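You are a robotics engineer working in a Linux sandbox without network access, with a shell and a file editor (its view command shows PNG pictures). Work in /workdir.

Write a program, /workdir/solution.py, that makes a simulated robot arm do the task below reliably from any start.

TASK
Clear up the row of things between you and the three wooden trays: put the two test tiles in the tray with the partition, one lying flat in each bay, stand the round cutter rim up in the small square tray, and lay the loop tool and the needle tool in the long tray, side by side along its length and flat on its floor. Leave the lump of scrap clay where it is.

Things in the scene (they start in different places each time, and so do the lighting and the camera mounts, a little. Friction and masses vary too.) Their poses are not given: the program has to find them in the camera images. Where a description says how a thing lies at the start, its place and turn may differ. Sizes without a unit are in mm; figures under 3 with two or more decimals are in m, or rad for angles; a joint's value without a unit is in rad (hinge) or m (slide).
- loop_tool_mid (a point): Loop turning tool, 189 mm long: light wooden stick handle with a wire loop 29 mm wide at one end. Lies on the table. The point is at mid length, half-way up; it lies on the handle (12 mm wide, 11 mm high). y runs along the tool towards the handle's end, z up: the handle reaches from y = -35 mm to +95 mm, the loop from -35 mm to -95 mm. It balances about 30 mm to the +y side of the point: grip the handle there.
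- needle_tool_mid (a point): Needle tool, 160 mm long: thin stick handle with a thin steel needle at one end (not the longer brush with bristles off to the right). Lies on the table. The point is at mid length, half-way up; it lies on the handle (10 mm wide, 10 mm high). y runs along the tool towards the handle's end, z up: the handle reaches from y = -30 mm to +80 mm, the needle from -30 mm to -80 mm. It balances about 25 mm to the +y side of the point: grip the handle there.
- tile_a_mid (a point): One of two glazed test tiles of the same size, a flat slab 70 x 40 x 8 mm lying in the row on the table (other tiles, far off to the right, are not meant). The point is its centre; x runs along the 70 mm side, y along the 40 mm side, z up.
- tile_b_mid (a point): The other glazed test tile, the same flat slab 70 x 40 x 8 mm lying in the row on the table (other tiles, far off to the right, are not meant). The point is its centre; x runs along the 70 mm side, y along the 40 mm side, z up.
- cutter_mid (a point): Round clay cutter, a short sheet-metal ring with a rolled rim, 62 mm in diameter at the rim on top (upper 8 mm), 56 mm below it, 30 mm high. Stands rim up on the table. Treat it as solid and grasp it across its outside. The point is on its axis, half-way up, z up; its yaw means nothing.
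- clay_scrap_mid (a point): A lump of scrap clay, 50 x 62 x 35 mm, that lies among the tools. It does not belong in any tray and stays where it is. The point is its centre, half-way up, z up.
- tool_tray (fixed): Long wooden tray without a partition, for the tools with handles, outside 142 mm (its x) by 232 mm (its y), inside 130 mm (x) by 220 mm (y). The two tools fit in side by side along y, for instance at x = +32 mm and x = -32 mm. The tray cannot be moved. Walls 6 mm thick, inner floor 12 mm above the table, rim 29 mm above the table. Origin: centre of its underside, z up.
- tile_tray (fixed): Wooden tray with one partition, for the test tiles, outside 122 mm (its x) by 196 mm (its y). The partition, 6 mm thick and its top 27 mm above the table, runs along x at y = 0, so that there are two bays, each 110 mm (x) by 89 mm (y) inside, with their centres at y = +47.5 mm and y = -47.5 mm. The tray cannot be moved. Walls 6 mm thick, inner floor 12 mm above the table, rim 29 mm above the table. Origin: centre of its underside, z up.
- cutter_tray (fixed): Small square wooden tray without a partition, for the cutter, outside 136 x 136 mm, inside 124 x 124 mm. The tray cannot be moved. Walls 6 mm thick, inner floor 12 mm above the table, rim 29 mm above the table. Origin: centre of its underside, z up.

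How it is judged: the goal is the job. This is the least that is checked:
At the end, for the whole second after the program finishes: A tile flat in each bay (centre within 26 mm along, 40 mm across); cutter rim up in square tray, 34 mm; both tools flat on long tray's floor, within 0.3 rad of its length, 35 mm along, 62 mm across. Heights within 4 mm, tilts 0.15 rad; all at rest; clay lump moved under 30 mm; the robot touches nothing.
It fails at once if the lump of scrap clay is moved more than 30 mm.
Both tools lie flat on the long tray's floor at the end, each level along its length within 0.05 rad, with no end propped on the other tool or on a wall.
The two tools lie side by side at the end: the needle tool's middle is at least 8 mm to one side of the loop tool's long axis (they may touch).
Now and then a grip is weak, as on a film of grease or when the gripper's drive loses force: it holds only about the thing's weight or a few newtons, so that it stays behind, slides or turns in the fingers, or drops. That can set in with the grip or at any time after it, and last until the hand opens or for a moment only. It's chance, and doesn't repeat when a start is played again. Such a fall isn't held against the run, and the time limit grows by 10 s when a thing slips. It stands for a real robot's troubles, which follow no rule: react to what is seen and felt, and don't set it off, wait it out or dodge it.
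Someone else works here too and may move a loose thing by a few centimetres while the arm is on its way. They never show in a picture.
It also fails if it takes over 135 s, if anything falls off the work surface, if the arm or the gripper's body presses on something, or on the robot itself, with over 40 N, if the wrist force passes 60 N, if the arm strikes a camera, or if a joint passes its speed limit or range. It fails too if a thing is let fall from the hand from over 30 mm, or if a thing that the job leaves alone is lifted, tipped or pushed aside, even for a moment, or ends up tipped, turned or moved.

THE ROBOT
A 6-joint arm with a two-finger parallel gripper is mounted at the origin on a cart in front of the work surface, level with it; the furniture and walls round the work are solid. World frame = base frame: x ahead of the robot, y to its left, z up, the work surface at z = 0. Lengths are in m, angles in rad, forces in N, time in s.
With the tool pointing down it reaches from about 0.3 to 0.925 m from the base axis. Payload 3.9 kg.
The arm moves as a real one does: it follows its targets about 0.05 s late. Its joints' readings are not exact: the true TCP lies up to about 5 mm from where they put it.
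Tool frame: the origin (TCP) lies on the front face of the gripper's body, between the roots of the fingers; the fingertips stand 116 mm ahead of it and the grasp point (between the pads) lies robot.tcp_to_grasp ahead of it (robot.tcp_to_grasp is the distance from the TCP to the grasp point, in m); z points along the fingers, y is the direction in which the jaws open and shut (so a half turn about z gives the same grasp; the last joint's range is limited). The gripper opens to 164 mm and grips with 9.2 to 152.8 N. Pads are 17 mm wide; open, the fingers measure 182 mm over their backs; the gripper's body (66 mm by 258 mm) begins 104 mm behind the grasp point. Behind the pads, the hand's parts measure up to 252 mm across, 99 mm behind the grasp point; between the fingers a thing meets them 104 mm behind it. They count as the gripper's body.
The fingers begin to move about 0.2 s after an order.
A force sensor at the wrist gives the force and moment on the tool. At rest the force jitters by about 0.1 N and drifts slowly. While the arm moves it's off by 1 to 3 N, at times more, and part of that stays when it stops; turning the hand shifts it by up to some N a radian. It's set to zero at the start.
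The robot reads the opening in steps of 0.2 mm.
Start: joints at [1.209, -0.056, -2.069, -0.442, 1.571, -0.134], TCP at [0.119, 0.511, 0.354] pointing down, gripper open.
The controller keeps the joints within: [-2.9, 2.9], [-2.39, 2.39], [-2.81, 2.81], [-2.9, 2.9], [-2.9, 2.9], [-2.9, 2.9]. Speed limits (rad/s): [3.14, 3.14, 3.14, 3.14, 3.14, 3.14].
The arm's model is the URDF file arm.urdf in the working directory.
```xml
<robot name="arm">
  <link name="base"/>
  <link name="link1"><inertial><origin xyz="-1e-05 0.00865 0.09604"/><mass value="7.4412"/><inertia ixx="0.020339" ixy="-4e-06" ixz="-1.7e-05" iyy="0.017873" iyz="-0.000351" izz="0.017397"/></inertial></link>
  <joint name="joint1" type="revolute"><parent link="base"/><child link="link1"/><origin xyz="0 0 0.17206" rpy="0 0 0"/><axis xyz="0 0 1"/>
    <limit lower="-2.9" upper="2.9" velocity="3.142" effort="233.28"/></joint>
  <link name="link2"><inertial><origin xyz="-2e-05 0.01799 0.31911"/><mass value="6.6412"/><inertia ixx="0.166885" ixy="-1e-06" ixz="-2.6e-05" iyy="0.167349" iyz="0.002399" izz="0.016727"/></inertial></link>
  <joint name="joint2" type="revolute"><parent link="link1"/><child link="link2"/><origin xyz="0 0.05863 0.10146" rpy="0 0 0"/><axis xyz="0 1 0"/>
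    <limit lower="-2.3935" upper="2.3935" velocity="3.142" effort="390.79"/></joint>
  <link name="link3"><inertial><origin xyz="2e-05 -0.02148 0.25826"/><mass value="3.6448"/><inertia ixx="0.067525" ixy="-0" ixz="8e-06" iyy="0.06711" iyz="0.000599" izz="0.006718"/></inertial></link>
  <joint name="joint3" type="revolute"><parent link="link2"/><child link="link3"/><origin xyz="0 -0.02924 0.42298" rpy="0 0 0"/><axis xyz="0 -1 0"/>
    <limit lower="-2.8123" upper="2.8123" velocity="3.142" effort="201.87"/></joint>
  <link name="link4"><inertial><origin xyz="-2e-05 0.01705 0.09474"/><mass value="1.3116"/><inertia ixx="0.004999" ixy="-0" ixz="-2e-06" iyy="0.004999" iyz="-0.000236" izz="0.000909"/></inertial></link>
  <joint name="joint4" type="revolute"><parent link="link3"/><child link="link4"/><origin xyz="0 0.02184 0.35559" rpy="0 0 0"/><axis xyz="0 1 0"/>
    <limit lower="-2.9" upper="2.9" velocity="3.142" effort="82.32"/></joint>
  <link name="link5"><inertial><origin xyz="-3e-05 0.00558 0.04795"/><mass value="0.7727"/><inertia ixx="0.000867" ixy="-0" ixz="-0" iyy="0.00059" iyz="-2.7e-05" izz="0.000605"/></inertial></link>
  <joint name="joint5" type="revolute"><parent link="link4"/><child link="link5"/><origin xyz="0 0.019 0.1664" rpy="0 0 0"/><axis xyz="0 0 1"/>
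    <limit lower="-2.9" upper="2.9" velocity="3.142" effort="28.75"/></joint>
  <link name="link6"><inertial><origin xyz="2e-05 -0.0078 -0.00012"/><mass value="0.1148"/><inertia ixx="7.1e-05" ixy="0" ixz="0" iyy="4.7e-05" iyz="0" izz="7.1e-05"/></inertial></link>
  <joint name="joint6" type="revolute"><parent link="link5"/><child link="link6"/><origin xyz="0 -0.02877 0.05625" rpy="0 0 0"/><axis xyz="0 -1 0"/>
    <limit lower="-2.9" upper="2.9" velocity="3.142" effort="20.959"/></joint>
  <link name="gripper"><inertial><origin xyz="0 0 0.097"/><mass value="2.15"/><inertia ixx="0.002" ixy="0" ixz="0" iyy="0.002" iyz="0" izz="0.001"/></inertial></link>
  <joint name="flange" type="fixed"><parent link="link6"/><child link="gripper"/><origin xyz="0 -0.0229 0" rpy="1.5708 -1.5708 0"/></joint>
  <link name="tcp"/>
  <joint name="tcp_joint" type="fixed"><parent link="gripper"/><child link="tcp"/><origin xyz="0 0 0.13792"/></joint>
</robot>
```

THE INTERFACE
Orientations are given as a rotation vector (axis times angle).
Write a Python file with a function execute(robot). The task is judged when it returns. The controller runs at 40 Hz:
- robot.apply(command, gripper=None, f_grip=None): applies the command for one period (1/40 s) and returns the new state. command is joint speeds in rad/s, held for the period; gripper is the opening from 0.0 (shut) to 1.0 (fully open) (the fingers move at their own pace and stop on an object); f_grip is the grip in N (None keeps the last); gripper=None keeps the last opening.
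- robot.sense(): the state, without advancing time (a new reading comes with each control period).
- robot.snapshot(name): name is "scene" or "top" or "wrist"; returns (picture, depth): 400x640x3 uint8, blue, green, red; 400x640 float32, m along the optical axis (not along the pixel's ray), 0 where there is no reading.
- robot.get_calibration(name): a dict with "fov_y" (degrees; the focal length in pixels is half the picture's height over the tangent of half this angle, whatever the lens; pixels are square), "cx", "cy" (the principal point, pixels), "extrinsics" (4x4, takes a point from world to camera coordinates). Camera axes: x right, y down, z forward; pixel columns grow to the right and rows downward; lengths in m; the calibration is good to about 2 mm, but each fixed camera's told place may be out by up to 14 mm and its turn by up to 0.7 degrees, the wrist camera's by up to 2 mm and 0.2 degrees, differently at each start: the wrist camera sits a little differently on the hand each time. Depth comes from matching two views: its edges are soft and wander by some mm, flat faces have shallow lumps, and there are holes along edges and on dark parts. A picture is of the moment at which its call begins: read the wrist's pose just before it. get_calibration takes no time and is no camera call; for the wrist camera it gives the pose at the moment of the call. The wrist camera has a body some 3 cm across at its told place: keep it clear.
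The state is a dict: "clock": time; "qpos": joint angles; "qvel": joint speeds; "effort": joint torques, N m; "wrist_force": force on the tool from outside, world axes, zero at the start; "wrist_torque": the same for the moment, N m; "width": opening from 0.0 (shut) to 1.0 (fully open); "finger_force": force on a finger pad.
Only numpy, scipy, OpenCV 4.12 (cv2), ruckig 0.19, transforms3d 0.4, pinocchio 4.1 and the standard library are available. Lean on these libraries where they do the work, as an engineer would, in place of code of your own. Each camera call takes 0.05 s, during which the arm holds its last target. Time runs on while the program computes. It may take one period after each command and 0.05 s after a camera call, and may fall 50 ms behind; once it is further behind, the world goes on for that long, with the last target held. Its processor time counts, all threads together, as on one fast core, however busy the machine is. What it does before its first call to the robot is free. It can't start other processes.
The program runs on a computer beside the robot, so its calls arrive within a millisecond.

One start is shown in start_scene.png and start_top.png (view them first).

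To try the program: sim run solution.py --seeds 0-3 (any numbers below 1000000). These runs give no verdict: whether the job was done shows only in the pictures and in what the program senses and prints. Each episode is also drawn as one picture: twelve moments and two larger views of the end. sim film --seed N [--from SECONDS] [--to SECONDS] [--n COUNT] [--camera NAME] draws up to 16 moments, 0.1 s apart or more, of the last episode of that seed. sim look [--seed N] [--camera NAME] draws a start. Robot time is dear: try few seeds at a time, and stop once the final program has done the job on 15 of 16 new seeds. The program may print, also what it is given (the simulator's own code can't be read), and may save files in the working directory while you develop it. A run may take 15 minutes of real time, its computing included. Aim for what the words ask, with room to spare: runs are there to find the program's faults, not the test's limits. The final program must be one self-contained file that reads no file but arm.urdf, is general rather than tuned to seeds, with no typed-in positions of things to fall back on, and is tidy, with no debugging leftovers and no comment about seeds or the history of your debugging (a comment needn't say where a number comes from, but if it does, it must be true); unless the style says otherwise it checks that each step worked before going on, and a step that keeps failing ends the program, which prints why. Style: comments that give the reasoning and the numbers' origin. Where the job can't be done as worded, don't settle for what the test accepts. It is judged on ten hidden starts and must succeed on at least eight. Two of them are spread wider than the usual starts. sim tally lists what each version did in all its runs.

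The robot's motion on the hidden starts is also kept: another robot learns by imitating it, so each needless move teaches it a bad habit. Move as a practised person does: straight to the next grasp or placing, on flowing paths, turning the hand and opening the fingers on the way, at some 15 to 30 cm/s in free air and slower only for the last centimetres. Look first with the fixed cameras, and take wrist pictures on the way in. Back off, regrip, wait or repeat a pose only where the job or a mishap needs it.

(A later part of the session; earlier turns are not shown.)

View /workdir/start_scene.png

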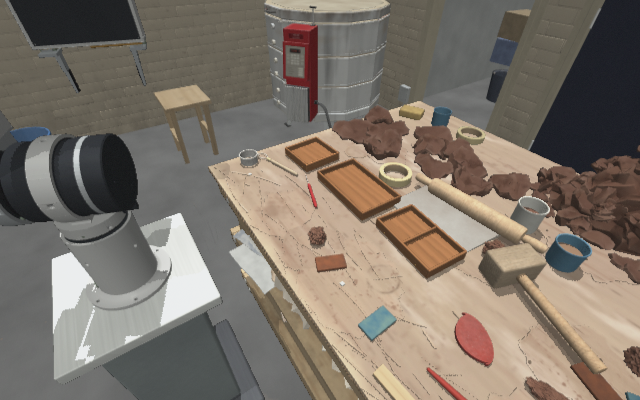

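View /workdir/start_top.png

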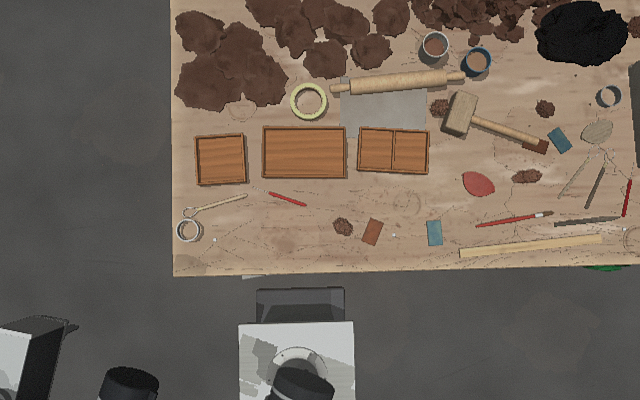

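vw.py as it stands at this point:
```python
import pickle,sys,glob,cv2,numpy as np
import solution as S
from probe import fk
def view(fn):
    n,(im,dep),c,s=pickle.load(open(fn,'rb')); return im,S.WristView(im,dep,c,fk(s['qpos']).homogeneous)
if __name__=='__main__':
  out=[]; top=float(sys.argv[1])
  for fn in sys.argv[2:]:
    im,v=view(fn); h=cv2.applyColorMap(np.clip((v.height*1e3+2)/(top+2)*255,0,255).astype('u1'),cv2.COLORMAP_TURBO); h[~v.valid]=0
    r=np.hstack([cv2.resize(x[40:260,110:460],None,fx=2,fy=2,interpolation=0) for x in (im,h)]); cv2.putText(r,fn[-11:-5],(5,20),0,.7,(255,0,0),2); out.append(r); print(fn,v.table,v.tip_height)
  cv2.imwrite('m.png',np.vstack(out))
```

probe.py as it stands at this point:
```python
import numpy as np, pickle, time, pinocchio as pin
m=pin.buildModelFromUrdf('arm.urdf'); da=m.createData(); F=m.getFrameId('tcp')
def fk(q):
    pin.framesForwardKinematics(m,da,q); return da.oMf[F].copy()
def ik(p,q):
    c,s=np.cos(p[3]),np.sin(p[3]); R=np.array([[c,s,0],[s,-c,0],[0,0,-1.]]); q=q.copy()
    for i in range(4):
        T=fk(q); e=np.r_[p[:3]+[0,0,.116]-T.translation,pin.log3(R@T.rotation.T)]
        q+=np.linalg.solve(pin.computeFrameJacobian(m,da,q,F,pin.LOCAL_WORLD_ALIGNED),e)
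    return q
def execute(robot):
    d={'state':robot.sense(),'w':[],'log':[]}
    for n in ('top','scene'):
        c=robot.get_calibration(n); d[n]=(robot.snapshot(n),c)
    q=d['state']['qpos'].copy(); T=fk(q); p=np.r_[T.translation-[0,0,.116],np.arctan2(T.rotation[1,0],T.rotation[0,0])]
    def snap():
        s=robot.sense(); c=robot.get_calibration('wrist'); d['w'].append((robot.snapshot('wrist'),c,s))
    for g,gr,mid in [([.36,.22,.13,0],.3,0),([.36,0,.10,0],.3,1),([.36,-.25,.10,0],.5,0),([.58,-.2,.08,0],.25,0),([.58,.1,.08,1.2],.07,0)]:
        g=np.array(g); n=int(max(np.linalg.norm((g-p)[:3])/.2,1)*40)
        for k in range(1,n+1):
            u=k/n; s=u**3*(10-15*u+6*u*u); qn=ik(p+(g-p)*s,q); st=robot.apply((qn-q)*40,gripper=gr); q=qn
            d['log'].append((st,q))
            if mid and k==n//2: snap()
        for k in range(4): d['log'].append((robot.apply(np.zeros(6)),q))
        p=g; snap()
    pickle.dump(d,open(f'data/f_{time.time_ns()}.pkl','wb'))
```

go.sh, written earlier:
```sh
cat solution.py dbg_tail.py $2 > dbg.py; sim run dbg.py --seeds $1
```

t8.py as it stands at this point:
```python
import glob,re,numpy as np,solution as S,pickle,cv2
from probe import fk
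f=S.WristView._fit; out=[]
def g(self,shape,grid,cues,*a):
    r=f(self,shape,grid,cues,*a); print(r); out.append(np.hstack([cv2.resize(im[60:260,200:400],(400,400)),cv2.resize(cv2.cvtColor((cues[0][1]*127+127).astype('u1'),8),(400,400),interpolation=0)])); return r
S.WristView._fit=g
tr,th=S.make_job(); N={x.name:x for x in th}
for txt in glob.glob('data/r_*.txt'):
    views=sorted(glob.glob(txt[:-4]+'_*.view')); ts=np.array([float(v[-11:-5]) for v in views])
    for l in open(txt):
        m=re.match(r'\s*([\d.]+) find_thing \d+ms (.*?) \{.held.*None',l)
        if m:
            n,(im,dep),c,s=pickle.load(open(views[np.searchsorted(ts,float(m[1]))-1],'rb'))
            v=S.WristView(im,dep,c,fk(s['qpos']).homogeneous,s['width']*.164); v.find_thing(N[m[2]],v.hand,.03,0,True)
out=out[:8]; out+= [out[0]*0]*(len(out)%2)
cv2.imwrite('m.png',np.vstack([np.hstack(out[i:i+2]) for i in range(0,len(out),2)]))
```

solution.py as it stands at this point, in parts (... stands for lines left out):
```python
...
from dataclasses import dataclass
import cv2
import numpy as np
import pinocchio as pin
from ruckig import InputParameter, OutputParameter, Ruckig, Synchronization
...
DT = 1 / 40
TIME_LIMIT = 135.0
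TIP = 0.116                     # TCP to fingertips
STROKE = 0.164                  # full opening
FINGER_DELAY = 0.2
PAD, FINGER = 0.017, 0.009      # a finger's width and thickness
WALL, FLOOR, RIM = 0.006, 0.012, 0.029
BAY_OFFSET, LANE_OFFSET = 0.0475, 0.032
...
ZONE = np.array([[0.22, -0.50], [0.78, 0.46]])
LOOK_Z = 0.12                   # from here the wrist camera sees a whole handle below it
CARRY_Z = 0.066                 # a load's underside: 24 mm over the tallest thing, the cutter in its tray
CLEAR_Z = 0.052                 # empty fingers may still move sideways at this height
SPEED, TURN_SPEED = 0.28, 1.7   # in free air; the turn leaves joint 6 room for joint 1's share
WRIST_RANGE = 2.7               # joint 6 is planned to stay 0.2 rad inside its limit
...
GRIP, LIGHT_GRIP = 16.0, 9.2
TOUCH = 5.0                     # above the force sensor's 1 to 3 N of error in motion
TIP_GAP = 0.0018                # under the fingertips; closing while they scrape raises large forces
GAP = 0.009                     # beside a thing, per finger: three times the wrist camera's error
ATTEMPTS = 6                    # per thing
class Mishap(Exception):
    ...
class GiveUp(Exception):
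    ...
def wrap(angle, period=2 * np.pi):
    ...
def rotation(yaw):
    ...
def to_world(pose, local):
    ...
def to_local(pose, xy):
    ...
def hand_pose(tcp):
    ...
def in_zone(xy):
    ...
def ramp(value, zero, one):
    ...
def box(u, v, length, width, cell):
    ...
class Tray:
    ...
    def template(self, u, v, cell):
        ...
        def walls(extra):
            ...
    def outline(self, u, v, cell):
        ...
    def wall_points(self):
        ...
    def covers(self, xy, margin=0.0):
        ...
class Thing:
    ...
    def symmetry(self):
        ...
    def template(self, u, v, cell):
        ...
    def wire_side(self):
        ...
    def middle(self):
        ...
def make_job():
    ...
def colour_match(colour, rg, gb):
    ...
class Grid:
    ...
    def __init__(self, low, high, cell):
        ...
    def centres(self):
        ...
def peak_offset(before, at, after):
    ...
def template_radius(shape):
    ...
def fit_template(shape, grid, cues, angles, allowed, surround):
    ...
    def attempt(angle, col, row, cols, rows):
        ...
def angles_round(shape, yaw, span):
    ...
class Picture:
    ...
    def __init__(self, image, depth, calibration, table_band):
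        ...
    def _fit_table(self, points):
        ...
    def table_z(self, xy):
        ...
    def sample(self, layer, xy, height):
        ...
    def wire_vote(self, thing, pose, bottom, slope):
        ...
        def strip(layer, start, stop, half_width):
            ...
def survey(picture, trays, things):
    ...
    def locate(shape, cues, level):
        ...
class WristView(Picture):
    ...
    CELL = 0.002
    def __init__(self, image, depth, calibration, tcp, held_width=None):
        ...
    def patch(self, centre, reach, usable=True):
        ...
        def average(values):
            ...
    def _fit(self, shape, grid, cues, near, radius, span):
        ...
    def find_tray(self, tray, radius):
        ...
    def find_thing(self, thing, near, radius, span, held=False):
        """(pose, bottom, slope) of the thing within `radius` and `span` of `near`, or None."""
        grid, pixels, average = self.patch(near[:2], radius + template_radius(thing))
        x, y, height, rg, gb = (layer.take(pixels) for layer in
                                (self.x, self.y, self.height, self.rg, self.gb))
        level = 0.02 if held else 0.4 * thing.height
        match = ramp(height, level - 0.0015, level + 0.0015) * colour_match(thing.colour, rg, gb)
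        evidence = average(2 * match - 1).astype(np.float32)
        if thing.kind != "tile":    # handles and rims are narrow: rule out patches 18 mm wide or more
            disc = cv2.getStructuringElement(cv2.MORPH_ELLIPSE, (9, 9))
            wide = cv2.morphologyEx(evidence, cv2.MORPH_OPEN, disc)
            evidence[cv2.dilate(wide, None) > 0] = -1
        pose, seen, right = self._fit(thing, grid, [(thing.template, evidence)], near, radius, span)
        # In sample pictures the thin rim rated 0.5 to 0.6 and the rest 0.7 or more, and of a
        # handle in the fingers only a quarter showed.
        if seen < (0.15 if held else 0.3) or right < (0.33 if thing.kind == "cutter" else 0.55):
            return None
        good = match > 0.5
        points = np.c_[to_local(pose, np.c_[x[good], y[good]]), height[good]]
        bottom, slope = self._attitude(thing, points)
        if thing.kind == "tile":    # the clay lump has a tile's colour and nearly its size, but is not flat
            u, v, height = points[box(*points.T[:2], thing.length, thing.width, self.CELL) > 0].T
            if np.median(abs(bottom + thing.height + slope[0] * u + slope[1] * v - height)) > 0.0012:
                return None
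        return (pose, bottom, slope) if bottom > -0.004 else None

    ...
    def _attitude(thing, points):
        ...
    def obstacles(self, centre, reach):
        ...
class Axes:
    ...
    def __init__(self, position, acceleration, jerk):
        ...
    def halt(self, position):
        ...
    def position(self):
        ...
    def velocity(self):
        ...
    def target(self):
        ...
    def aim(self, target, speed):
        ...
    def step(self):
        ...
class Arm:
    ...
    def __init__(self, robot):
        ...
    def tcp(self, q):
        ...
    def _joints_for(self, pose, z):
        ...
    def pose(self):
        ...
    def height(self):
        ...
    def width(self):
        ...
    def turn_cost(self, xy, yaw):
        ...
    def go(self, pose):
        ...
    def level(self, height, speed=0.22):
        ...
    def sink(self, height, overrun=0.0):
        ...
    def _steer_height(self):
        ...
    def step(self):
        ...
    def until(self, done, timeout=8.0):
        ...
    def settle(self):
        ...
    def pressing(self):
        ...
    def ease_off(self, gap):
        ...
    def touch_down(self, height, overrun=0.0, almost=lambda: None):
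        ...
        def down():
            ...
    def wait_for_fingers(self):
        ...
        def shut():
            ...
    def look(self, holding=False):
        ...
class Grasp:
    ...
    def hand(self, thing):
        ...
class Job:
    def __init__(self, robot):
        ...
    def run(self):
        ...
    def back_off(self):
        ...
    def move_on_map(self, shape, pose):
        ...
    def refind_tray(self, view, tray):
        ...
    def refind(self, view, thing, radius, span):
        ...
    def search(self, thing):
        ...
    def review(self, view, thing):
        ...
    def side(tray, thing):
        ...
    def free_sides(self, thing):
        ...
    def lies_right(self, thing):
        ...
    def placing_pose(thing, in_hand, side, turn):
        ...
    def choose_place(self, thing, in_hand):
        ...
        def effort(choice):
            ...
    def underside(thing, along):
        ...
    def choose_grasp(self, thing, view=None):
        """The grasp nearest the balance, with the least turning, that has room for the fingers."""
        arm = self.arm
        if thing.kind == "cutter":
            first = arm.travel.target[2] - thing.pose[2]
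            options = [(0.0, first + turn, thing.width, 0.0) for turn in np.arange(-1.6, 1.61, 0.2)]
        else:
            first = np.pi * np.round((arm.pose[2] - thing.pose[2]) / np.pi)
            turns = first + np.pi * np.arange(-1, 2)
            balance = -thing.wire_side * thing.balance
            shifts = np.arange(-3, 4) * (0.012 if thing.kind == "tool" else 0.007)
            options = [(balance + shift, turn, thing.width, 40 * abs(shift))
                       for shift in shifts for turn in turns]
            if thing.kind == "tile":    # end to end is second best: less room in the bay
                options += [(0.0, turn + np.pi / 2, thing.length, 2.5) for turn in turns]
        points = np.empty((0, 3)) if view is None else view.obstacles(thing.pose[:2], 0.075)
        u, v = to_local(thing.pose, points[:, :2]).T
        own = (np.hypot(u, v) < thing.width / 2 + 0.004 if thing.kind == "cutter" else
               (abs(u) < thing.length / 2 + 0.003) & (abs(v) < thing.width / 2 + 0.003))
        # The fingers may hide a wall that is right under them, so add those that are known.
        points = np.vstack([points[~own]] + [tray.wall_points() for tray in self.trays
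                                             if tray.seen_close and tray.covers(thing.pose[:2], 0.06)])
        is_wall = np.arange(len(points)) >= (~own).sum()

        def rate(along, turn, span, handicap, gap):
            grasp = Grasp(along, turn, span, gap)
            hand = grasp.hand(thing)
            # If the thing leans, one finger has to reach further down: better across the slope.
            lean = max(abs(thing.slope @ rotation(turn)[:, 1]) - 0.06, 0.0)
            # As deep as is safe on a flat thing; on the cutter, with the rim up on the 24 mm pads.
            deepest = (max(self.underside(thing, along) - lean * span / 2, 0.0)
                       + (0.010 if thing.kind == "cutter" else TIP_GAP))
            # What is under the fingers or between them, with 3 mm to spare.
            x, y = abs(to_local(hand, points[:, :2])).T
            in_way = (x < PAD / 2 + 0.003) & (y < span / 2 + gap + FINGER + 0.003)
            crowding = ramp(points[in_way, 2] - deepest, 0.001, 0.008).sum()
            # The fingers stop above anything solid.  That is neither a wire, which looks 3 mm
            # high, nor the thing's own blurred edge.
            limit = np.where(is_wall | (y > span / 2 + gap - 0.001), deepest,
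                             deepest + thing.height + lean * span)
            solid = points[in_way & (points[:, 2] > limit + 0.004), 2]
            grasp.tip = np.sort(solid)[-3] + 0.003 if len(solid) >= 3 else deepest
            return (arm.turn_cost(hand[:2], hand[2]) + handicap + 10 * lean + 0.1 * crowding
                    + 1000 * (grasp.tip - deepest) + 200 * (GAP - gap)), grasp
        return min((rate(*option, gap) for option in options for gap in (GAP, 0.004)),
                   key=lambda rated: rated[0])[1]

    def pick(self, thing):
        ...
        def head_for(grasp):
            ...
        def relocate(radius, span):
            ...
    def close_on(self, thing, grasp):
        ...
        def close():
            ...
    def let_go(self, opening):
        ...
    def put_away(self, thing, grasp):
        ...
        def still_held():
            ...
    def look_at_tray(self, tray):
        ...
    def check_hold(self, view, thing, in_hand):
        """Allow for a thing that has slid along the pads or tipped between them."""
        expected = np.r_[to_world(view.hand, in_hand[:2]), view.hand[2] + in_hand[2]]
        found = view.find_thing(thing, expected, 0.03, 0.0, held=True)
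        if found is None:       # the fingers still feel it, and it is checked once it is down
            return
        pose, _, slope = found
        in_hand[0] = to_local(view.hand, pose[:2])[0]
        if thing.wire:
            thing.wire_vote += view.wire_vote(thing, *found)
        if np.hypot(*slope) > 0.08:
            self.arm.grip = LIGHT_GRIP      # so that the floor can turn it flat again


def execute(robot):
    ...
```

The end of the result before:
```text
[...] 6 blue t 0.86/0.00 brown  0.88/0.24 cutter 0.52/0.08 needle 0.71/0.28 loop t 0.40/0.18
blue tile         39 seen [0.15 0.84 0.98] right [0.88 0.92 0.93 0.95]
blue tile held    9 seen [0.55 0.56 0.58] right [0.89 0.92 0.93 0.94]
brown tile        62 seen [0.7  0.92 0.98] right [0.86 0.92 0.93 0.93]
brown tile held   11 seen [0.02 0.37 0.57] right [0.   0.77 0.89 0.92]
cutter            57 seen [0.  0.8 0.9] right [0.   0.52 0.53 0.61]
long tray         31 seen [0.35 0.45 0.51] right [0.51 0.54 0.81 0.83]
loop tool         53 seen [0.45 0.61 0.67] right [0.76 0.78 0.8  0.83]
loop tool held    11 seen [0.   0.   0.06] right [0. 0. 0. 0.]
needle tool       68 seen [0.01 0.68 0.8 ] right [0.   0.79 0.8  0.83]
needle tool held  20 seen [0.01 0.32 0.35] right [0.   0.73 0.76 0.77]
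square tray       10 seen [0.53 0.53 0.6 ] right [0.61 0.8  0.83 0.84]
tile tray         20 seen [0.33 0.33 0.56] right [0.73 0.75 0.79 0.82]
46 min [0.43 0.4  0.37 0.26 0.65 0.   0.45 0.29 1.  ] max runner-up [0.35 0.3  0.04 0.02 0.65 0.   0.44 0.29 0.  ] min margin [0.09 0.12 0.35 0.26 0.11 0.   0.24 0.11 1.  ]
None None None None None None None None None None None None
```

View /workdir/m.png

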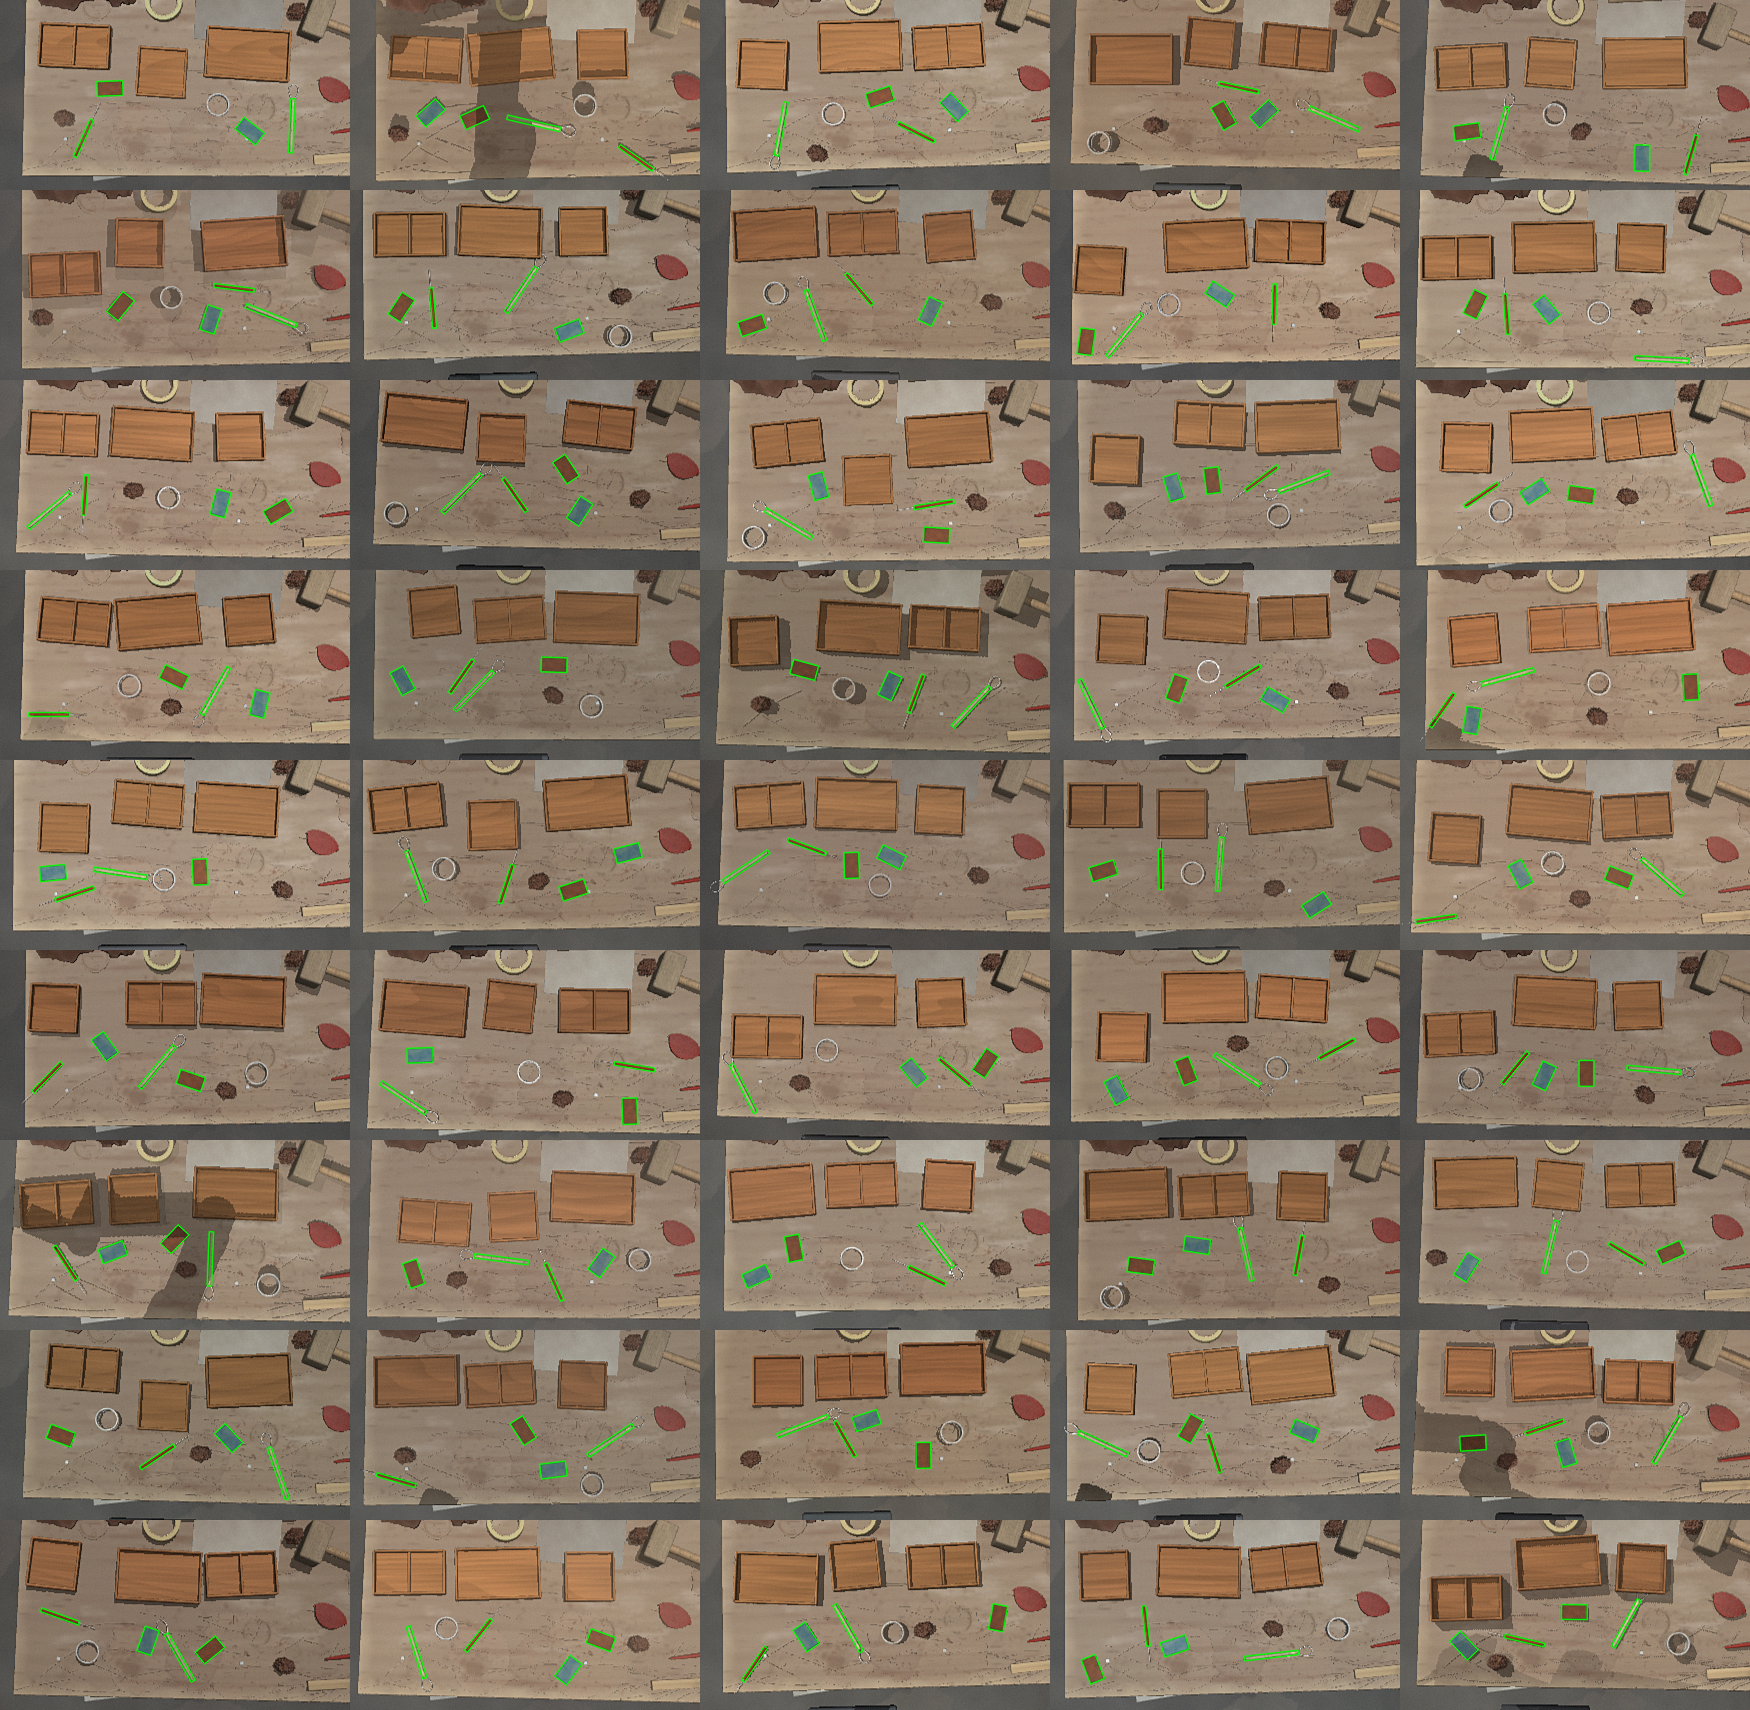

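```bash
cd /workdir; mv data/r_* old/; bash go.sh 14-17 inj2.py
```

```text
seed 14: ran (46.47 s, 0.42 s of it while the program computed)
  peaks (forces smoothed over 0.04 s; joint_speed as a share of its limit): {'wrist_N': 10.2, 'joint_speed': 0.52}
  printed:
    data/r_5030635917509
    4.4 s, cutter: it slipped out of the fingers
    17.6 s, brown tile: it slipped out of the fingers
    39.6 s, needle tool: it slipped out of the fingers
    All five things are in their trays.
seed 15: ran (26.28 s, 0.41 s of it while the program computed)
  peaks (forces smoothed over 0.04 s; joint_speed as a share of its limit): {'wrist_N': 12.24, 'joint_speed': 0.34}
  printed:
    data/r_5030820122491
    5.7 s, cutter: it slipped out of the fingers
    10.8 s, needle tool: it slipped out of the fingers
    14.1 s, needle tool: the fingers closed to 0 mm, not on it
    16.6 s, needle tool: the fingers closed to 0 mm, not on it
    19.3 s, needle tool: the fingers closed to 0 mm, not on it
    22.0 s, needle tool: the fingers closed to 0 mm, not on it
    24.7 s, needle tool: the fingers closed to 0 mm, not on it
    Stopped: 6 attempts at the needle tool failed; the last: the fingers closed to 0 mm, not on it
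seed 16: ran (39.41 s, 0.43 s of it while the program computed)
  peaks (forces smoothed over 0.04 s; joint_speed as a share of its limit): {'wrist_N': 21.01, 'joint_speed': 0.51}; upsets: ['tile_a was moved 20 mm at 2.9 s']
  printed:
    data/r_5030753808873
    6.9 s, brown tile: it slipped out of the fingers
    15.9 s, loop tool: it slipped out of the fingers
    21.9 s, loop tool: it does not lie right in the tray
    26.0 s, loop tool: it does not lie right in the tray
    30.0 s, loop tool: it does not lie right in the tray
    34.1 s, loop tool: it does not lie right in the tray
    38.1 s, loop tool: it does not lie right in the tray
    Stopped: 6 attempts at the loop tool failed; the last: it does not lie right in the tray
seed 17: ran (35.77 s, 0.47 s of it while the program computed)
  peaks (forces smoothed over 0.04 s; joint_speed as a share of its limit): {'wrist_N': 9.39, 'joint_speed': 0.57}
  printed:
    data/r_5030712884624
    6.2 s, blue tile: it slipped out of the fingers
    17.4 s, brown tile: it slipped out of the fingers
    22.5 s, loop tool: it slipped out of the fingers
    27.7 s, cutter: it slipped out of the fingers
    All five things are in their trays.
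seed 14 drawn, picture: /workdir/pics/film_42_14.png
seed 15 drawn, picture: /workdir/pics/film_42_15.png
seed 16 drawn, picture: /workdir/pics/film_42_16.png
seed 17 drawn, picture: /workdir/pics/film_42_17.png
4 run
```

```bash
cd /workdir; awk '$1>10 && $1<17' data/r_5030820122491.txt | cut -c1-140; echo;  awk '$1>12 && $1<27' data/r_5030753808873.txt | cut -c1-140; python3 vw.py 45 $(ls data/r_5030820122491_012*.view | head -1) $(ls data/r_5030753808873_0{16,20,21}*.view | sed -n '1p;$p')
```

View /workdir/m.png

```text
 11.58 find_thing 24ms needle tool {} tip 139 [ 537.4 -192.3   89.9] d[-35.7  50.3   2.9] b 0.4 [-0.022  0.   ]
 11.58 wire_vote 3ms -0.86 (had 0.00)
 11.58 find_tray 24ms long tray [ 610.8 -284.    -2.9] d[-3.6  1.9 -0.7]
 11.58 lies_right 0ms needle tool False [-76.7  62.9]
 11.58 choose_grasp 4ms needle tool 0.036 0.00 0.01 0.009
 12.36 find_thing 13ms needle tool {} tip 120 [ 537.5 -192.8   89.9] d[ 0.1 -0.6  0. ] b -0.5 [0.004 0.   ]
 12.36 wire_vote 3ms -0.50 (had -0.86)
 12.38 choose_grasp 5ms needle tool 0.036 0.00 0.01 0.009
 12.76 find_thing 16ms needle tool {} tip 77 [ 538.6 -193.7   89.9] d[ 1.1 -0.9  0. ] b -0.7 [0.021 0.   ]
 12.76 wire_vote 3ms -0.50 (had -1.36)
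 13.36 touch_down 25ms h 32.0 touch None tz -2.2
 14.36 choose_grasp 5ms needle tool 0.036 0.00 0.01 0.009
 14.66 find_thing 14ms needle tool {} tip 99 [ 538.6 -194.2   90.6] d[ 0.1 -0.5  0.7] b -0.8 [0.019 0.   ]
 14.66 wire_vote 3ms -0.50 (had -1.86)
 14.68 choose_grasp 5ms needle tool 0.000 0.00 0.01 0.009
 15.28 find_thing 15ms needle tool {} tip 77 [ 537.8 -193.6   87.7] d[-0.8  0.7 -2.9] b -0.6 [0.005 0.   ]
 15.28 wire_vote 2ms -0.50 (had -2.36)
 15.88 touch_down 27ms h 32.0 touch None tz -2.1
 16.91 choose_grasp 4ms needle tool 0.036 0.00 0.01 0.009

 12.08 find_thing 11ms brown tile {} tip 69 [ 633.4 -230.6 -185. ] d[-0.7 -0.  -0.7] b 12.0 [-0.003  0.01 ]
 12.11 lies_right 0ms brown tile True [ 0.5 46.9]
 12.11 choose_grasp 3ms loop tool 0.009 -3.14 0.012 0.009
 13.43 find_thing 22ms loop tool {} tip 117 [ 470.4 -226.3   84.5] d[-3.1 -0.4  0.7] b -1.5 [0.004 0.   ]
 13.43 wire_vote 1ms -0.50 (had -1.00)
 13.46 choose_grasp 3ms loop tool 0.009 -3.14 0.012 0.009
 13.78 find_thing 15ms loop tool {} tip 78 [ 470.9 -224.4   83.8] d[ 0.5  1.9 -0.7] b -1.5 [0.005 0.   ]
 13.78 wire_vote 1ms -0.50 (had -1.50)
 14.58 touch_down 23ms h 1.8 touch None tz -1.3
 14.93 pick 160ms width 10.7 f 16.0
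 16.81 find_thing 26ms loop tool {} tip 139 [ 482.3 -181.9   85.1] d[-46.5 -53.    0.7] b -1.5 [0.006 0.   ]
 16.81 wire_vote 2ms -1.00 (had 0.00)
 16.81 lies_right 0ms loop tool False [-130.4 -173.4]
 16.81 choose_grasp 2ms loop tool 0.009 -3.14 0.012 0.009
 17.46 find_thing 22ms loop tool {} tip 117 [ 482.2 -180.    85.8] d[-0.1  1.9  0.7] b -1.6 [0.006 0.   ]
 17.46 wire_vote 2ms -0.50 (had -1.00)
 17.48 choose_grasp 4ms loop tool 0.009 -3.14 0.012 0.009
 17.81 find_thing 18ms loop tool {} tip 77 [ 482.7 -182.6   84.4] d[ 0.5 -2.5 -1.4] b -1.5 [0.009 0.   ]
 17.81 wire_vote 1ms -0.50 (had -1.50)
 18.61 touch_down 25ms h 1.8 touch None tz -1.4
 18.96 pick 147ms width 10.7 f 16.0
 20.21 find_tray 28ms long tray [625.  -41.1  -5. ] d[-0.5  0.4  0. ]
 20.23 find_thing 6ms loop tool {'held': True} tip 64 [583.1 -66.2  84.9] d[ -0.8 -30.7   0. ] b 61.0 [-0.032  0.   ]
 20.23 wire_vote 1ms 0.50 (had -2.00)
 21.13 touch_down 40ms h 13.8 touch 22.9 tz -1.9
 21.91 find_thing 14ms loop tool {} tip 73 [597.1  10.3  85. ] d[ 0.6 27.5  0. ] b 18.8 [0.16 0.  ]
 21.91 wire_vote 1ms -0.50 (had -1.50)
 21.93 lies_right 0ms loop tool False [-32.3  27.8]
 21.96 choose_grasp 4ms loop tool 0.009 -3.14 0.012 0.009
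 22.08 find_thing 21ms loop tool {} tip 99 [597.3  15.7  85. ] d[0.2 5.4 0. ] b 19.7 [0.162 0.   ]
 22.08 wire_vote 2ms -0.50 (had -2.00)
 22.11 choose_grasp 6ms loop tool 0.009 -3.14 0.012 0.009
 22.66 find_thing 15ms loop tool {} tip 78 [597.6  13.5  84.3] d[ 0.3 -2.1 -0.7] b 19.3 [0.158 0.   ]
 22.66 wire_vote 2ms -0.50 (had -2.50)
 23.33 touch_down 30ms h 22.9 touch None tz -1.9
 23.66 pick 141ms width 10.7 f 16.0
 24.36 find_tray 26ms long tray [624.8 -41.7  -5. ] d[-0.2 -0.6  0. ]
 24.38 find_thing 6ms loop tool {'held': True} tip 65 [596.  -36.2  84.7] d[ -1.2 -30.7   0. ] b 57.1 [0.134 0.   ]
 24.38 wire_vote 1ms 0.50 (had -3.00)
 25.18 touch_down 28ms h 14.2 touch 22.5 tz -1.9
 25.96 find_thing 15ms loop tool {} tip 73 [596.3   7.5  85. ] d[ 0.4 25.2  0. ] b 18.6 [0.159 0.   ]
 25.96 wire_vote 2ms -0.50 (had -2.50)
 25.98 lies_right 1ms loop tool False [-32.8  25.5]
 26.01 choose_grasp 4ms loop tool 0.009 -3.14 0.012 0.009
 26.18 find_thing 23ms loop tool {} tip 108 [596.6  10.8  85. ] d[0.3 3.3 0. ] b 18.9 [0.157 0.   ]
 26.18 wire_vote 1ms -0.50 (had -3.00)
 26.21 choose_grasp 7ms loop tool 0.009 -3.14 0.012 0.009
 26.71 find_thing 17ms loop tool {} tip 79 [596.9   9.5  84.3] d[ 0.3 -1.3 -0.7] b 18.7 [0.156 0.   ]
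 26.71 wire_vote 1ms -0.50 (had -3.50)
data/r_5030820122491_012.31.view [-0.01099689 -0.00102769  0.00446473] 0.11954140554140344
data/r_5030753808873_016.76.view [-0.01126614 -0.0029903   0.00495379] 0.13926402954712092
data/r_5030753808873_021.86.view [-0.00996611 -0.00133098  0.00483939] 0.07348478900052728
```

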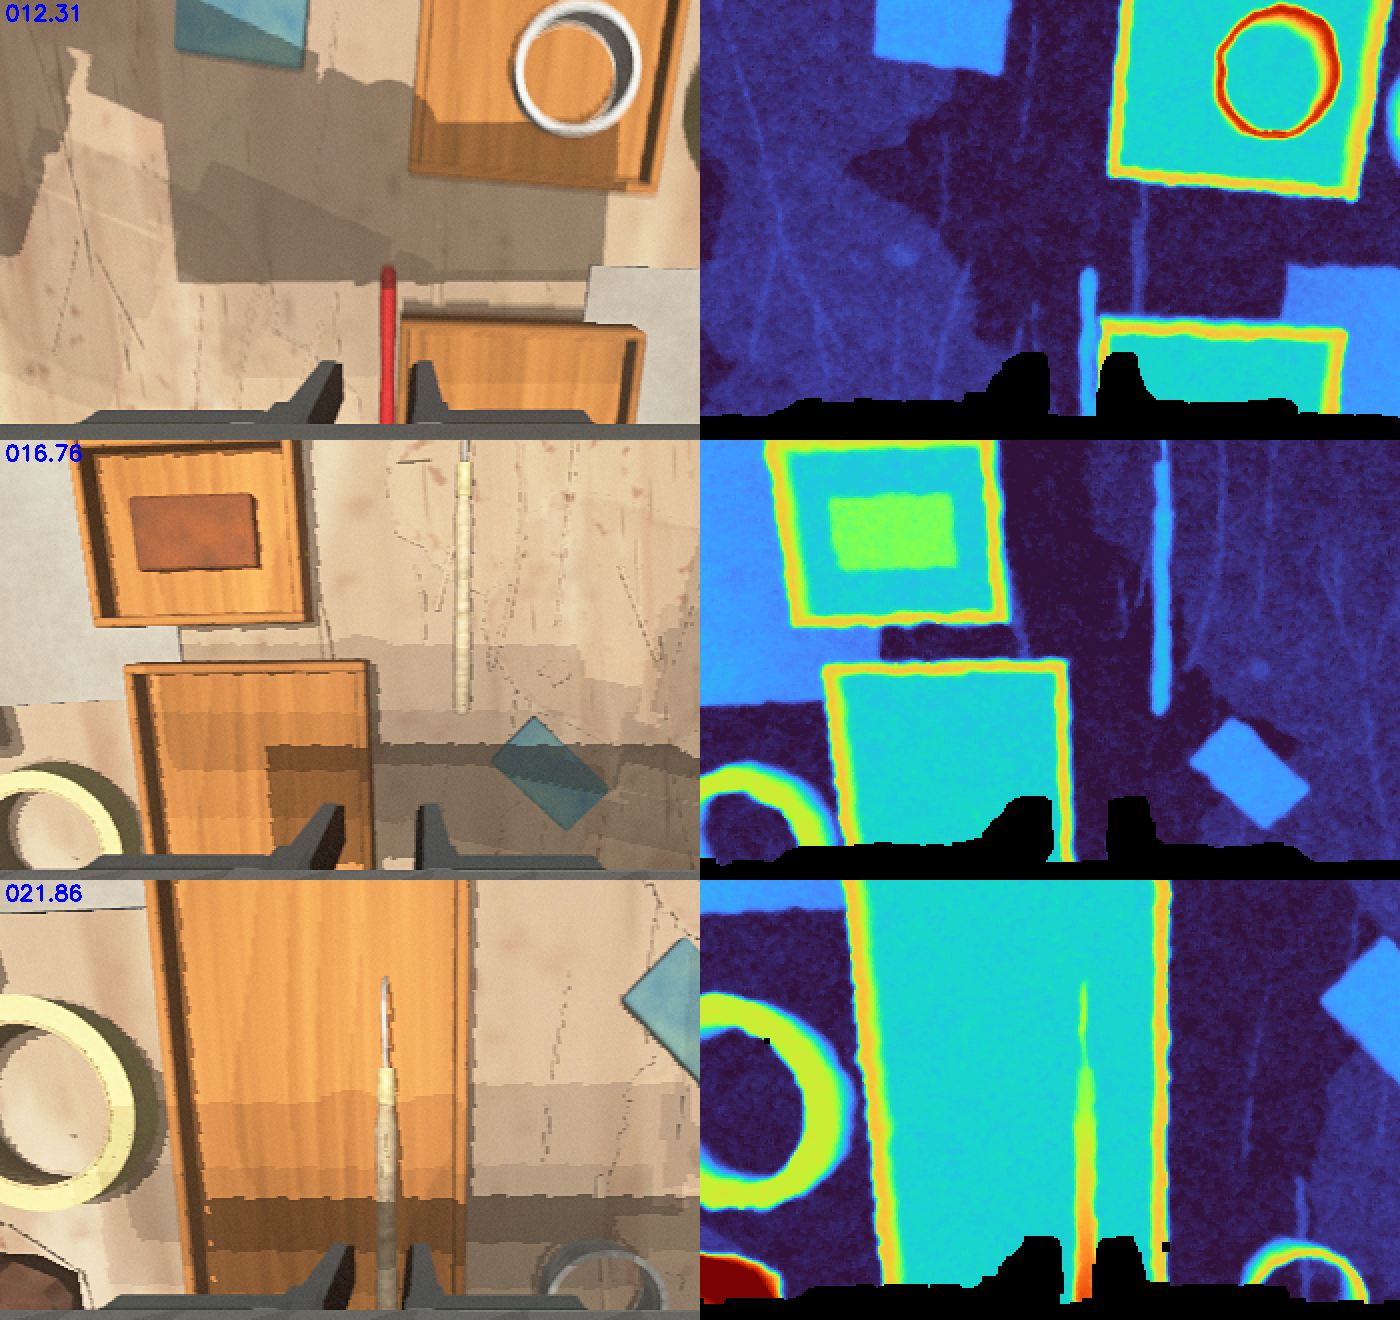

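```bash
cd /workdir; python3 - <<'E'
s=open('solution.py').read()
def rep(a,b):
    global s
    assert s.count(a)==1,a
    s=s.replace(a,b)
rep('''            shifts = np.arange(-3, 4) * (0.012 if thing.kind == "tool" else 0.007)
            options = [(balance + shift, turn, thing.width, 40 * abs(shift))
                       for shift in shifts for turn in turns]
''','''            places = np.r_[balance, np.linspace(-1, 1, 10) * (thing.length / 2 - 0.006)]
            options = [(along, turn, thing.width, 40 * abs(along - balance))
                       for along in places for turn in turns]
''')
rep("view.obstacles(thing.pose[:2], 0.075)","view.obstacles(thing.pose[:2], 0.09)")
rep('''        found = view.find_thing(thing, expected, 0.03, 0.0, held=True)
''','''        # Look only 1 cm either way, so that even a misreading leaves it inside the tray's walls.
        found = view.find_thing(thing, expected, 0.01, 0.0, held=True)
''')
rep('''            evidence[cv2.dilate(wide, None) > 0] = -1
''','''            evidence[cv2.dilate(wide, None) > 0] = -1
        if held:                    # and, up in the air, a wire that looks like more of the handle
            evidence = np.minimum(evidence, cv2.morphologyEx(
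                np.sign(evidence), cv2.MORPH_OPEN, cv2.getStructuringElement(cv2.MORPH_CROSS, (3, 3))))
''')
rep('''        if np.hypot(*slope) > 0.08:''','''        if np.hypot(*slope) > 0.08:''')
open('solution.py','w').write(s)
E
cat > t11.py <<'E'
import glob,re,numpy as np,solution as S,pickle
from probe import fk
tr,th=S.make_job(); N={x.name:x for x in th}
for txt in glob.glob('data/r_*.txt'):
    views=sorted(glob.glob(txt[:-4]+'_*.view')); ts=np.array([float(v[-11:-5]) for v in views])
    for l in open(txt):
        m=re.match(r'\s*([\d.]+) find_thing \d+ms (.*?) \{.held.*?\[(.*?)\] d\[(.*?)\]',l)
        if m:
            n,(im,dep),c,s=pickle.load(open(views[np.searchsorted(ts,float(m[1]))-1],'rb')); e=(np.array(m[3].split(),float)-np.array(m[4].split(),float))/[1e3,1e3,57.3]
            v=S.WristView(im,dep,c,fk(s['qpos']).homogeneous,s['width']*.164); r=v.find_thing(N[m[2]],e,.03,0,True); print(m[2],m[4],'->',r and ((r[0]-e)*1e3).round(1))
E
python3 t11.py
```

```text
brown tile -15.3 -27.3   0.  -> [-15.3 -27.3   0. ]
brown tile  0.5 -1.2  0.  -> [-6.4 -0.7  0. ]
loop tool  2.  -5.5  0.  -> [0.4 1.6 0. ]
blue tile  1.  -0.5  0.  -> [-0.4 -0.7  0. ]
needle tool 0.5 0.5 0.  -> [0.3 2.6 0. ]
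blue tile  0.1 -2.9  0.  -> [-0.3 -3.4  0. ]
needle tool  1.4 -1.5  0.  -> [1.4 0.3 0. ]
brown tile -0.  -0.4  0.  -> [-0.6 -0.2  0. ]
loop tool -1.4  2.4  0.  -> [-1.6  0.9  0. ]
brown tile  0.7 -0.6  0.  -> [-2.4 -0.7  0. ]
loop tool  -0.8 -30.7   0.  -> [1.7 2.  0. ]
loop tool  -1.2 -30.7   0.  -> [1.7 1.7 0. ]
loop tool  -0.7 -26.9   0.  -> [2.1 6.  0. ]
loop tool   0.2 -17.7   0.  -> [1.5 2.9 0. ]
loop tool  -1.5 -29.    0.  -> [ 2.6 12.5  0. ]
```

```bash
cd /workdir; sed -i 's/        if held:                    # and, up in the air/        if held and thing.wire:     # and, up in the air/' solution.py; rm old/*; mv data/r_* old/; bash go.sh 20-27 | grep -v drawn
```

```text
seed 20: ran (35.79 s, 0.42 s of it while the program computed)
  peaks (forces smoothed over 0.04 s; joint_speed as a share of its limit): {'wrist_N': 14.64, 'joint_speed': 0.49}; upsets: ['tile_a was moved 26 mm at 5.3 s']
  printed:
    data/r_5130292489519
    All five things are in their trays.
seed 21: ran (33.54 s, 0.44 s of it while the program computed)
  peaks (forces smoothed over 0.04 s; joint_speed as a share of its limit): {'wrist_N': 12.81, 'joint_speed': 0.61}
  printed:
    data/r_5130201183933
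    All five things are in their trays.
seed 22: ran (34.42 s, 0.42 s of it while the program computed)
  peaks (forces smoothed over 0.04 s; joint_speed as a share of its limit): {'wrist_N': 9.39, 'joint_speed': 0.56}
  printed:
    data/r_5130256133783
    All five things are in their trays.
seed 23: ran (34.85 s, 0.45 s of it while the program computed)
  peaks (forces smoothed over 0.04 s; joint_speed as a share of its limit): {'wrist_N': 9.26, 'joint_speed': 0.56}; upsets: ['tile_a was moved 27 mm at 1.8 s']
  printed:
    data/r_5130300192344
    All five things are in their trays.
seed 24: ran (37.58 s, 0.35 s of it while the program computed)
  peaks (forces smoothed over 0.04 s; joint_speed as a share of its limit): {'wrist_N': 11.9, 'joint_speed': 0.58}; upsets: ['tile_a was moved 35 mm at 1.6 s']
  printed:
    data/r_5159059962785
    22.6 s, cutter: it slipped out of the fingers
    All five things are in their trays.
seed 25: ran (31.94 s, 0.42 s of it while the program computed)
  peaks (forces smoothed over 0.04 s; joint_speed as a share of its limit): {'wrist_N': 11.22, 'joint_speed': 0.59}
  printed:
    data/r_5159811438042
    All five things are in their trays.
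seed 26: ran (34.95 s, 0.38 s of it while the program computed)
  peaks (forces smoothed over 0.04 s; joint_speed as a share of its limit): {'wrist_N': 10.3, 'joint_speed': 0.53}
  printed:
    data/r_5163335631543
    15.0 s, needle tool: it is not where it was
    All five things are in their trays.
seed 27: ran (33.17 s, 0.39 s of it while the program computed)
  peaks (forces smoothed over 0.04 s; joint_speed as a share of its limit): {'wrist_N': 9.38, 'joint_speed': 0.64}; upsets: ['tile_a was moved 32 mm at 4.9 s']
  printed:
    data/r_5164046896342
    All five things are in their trays.
8 run
```

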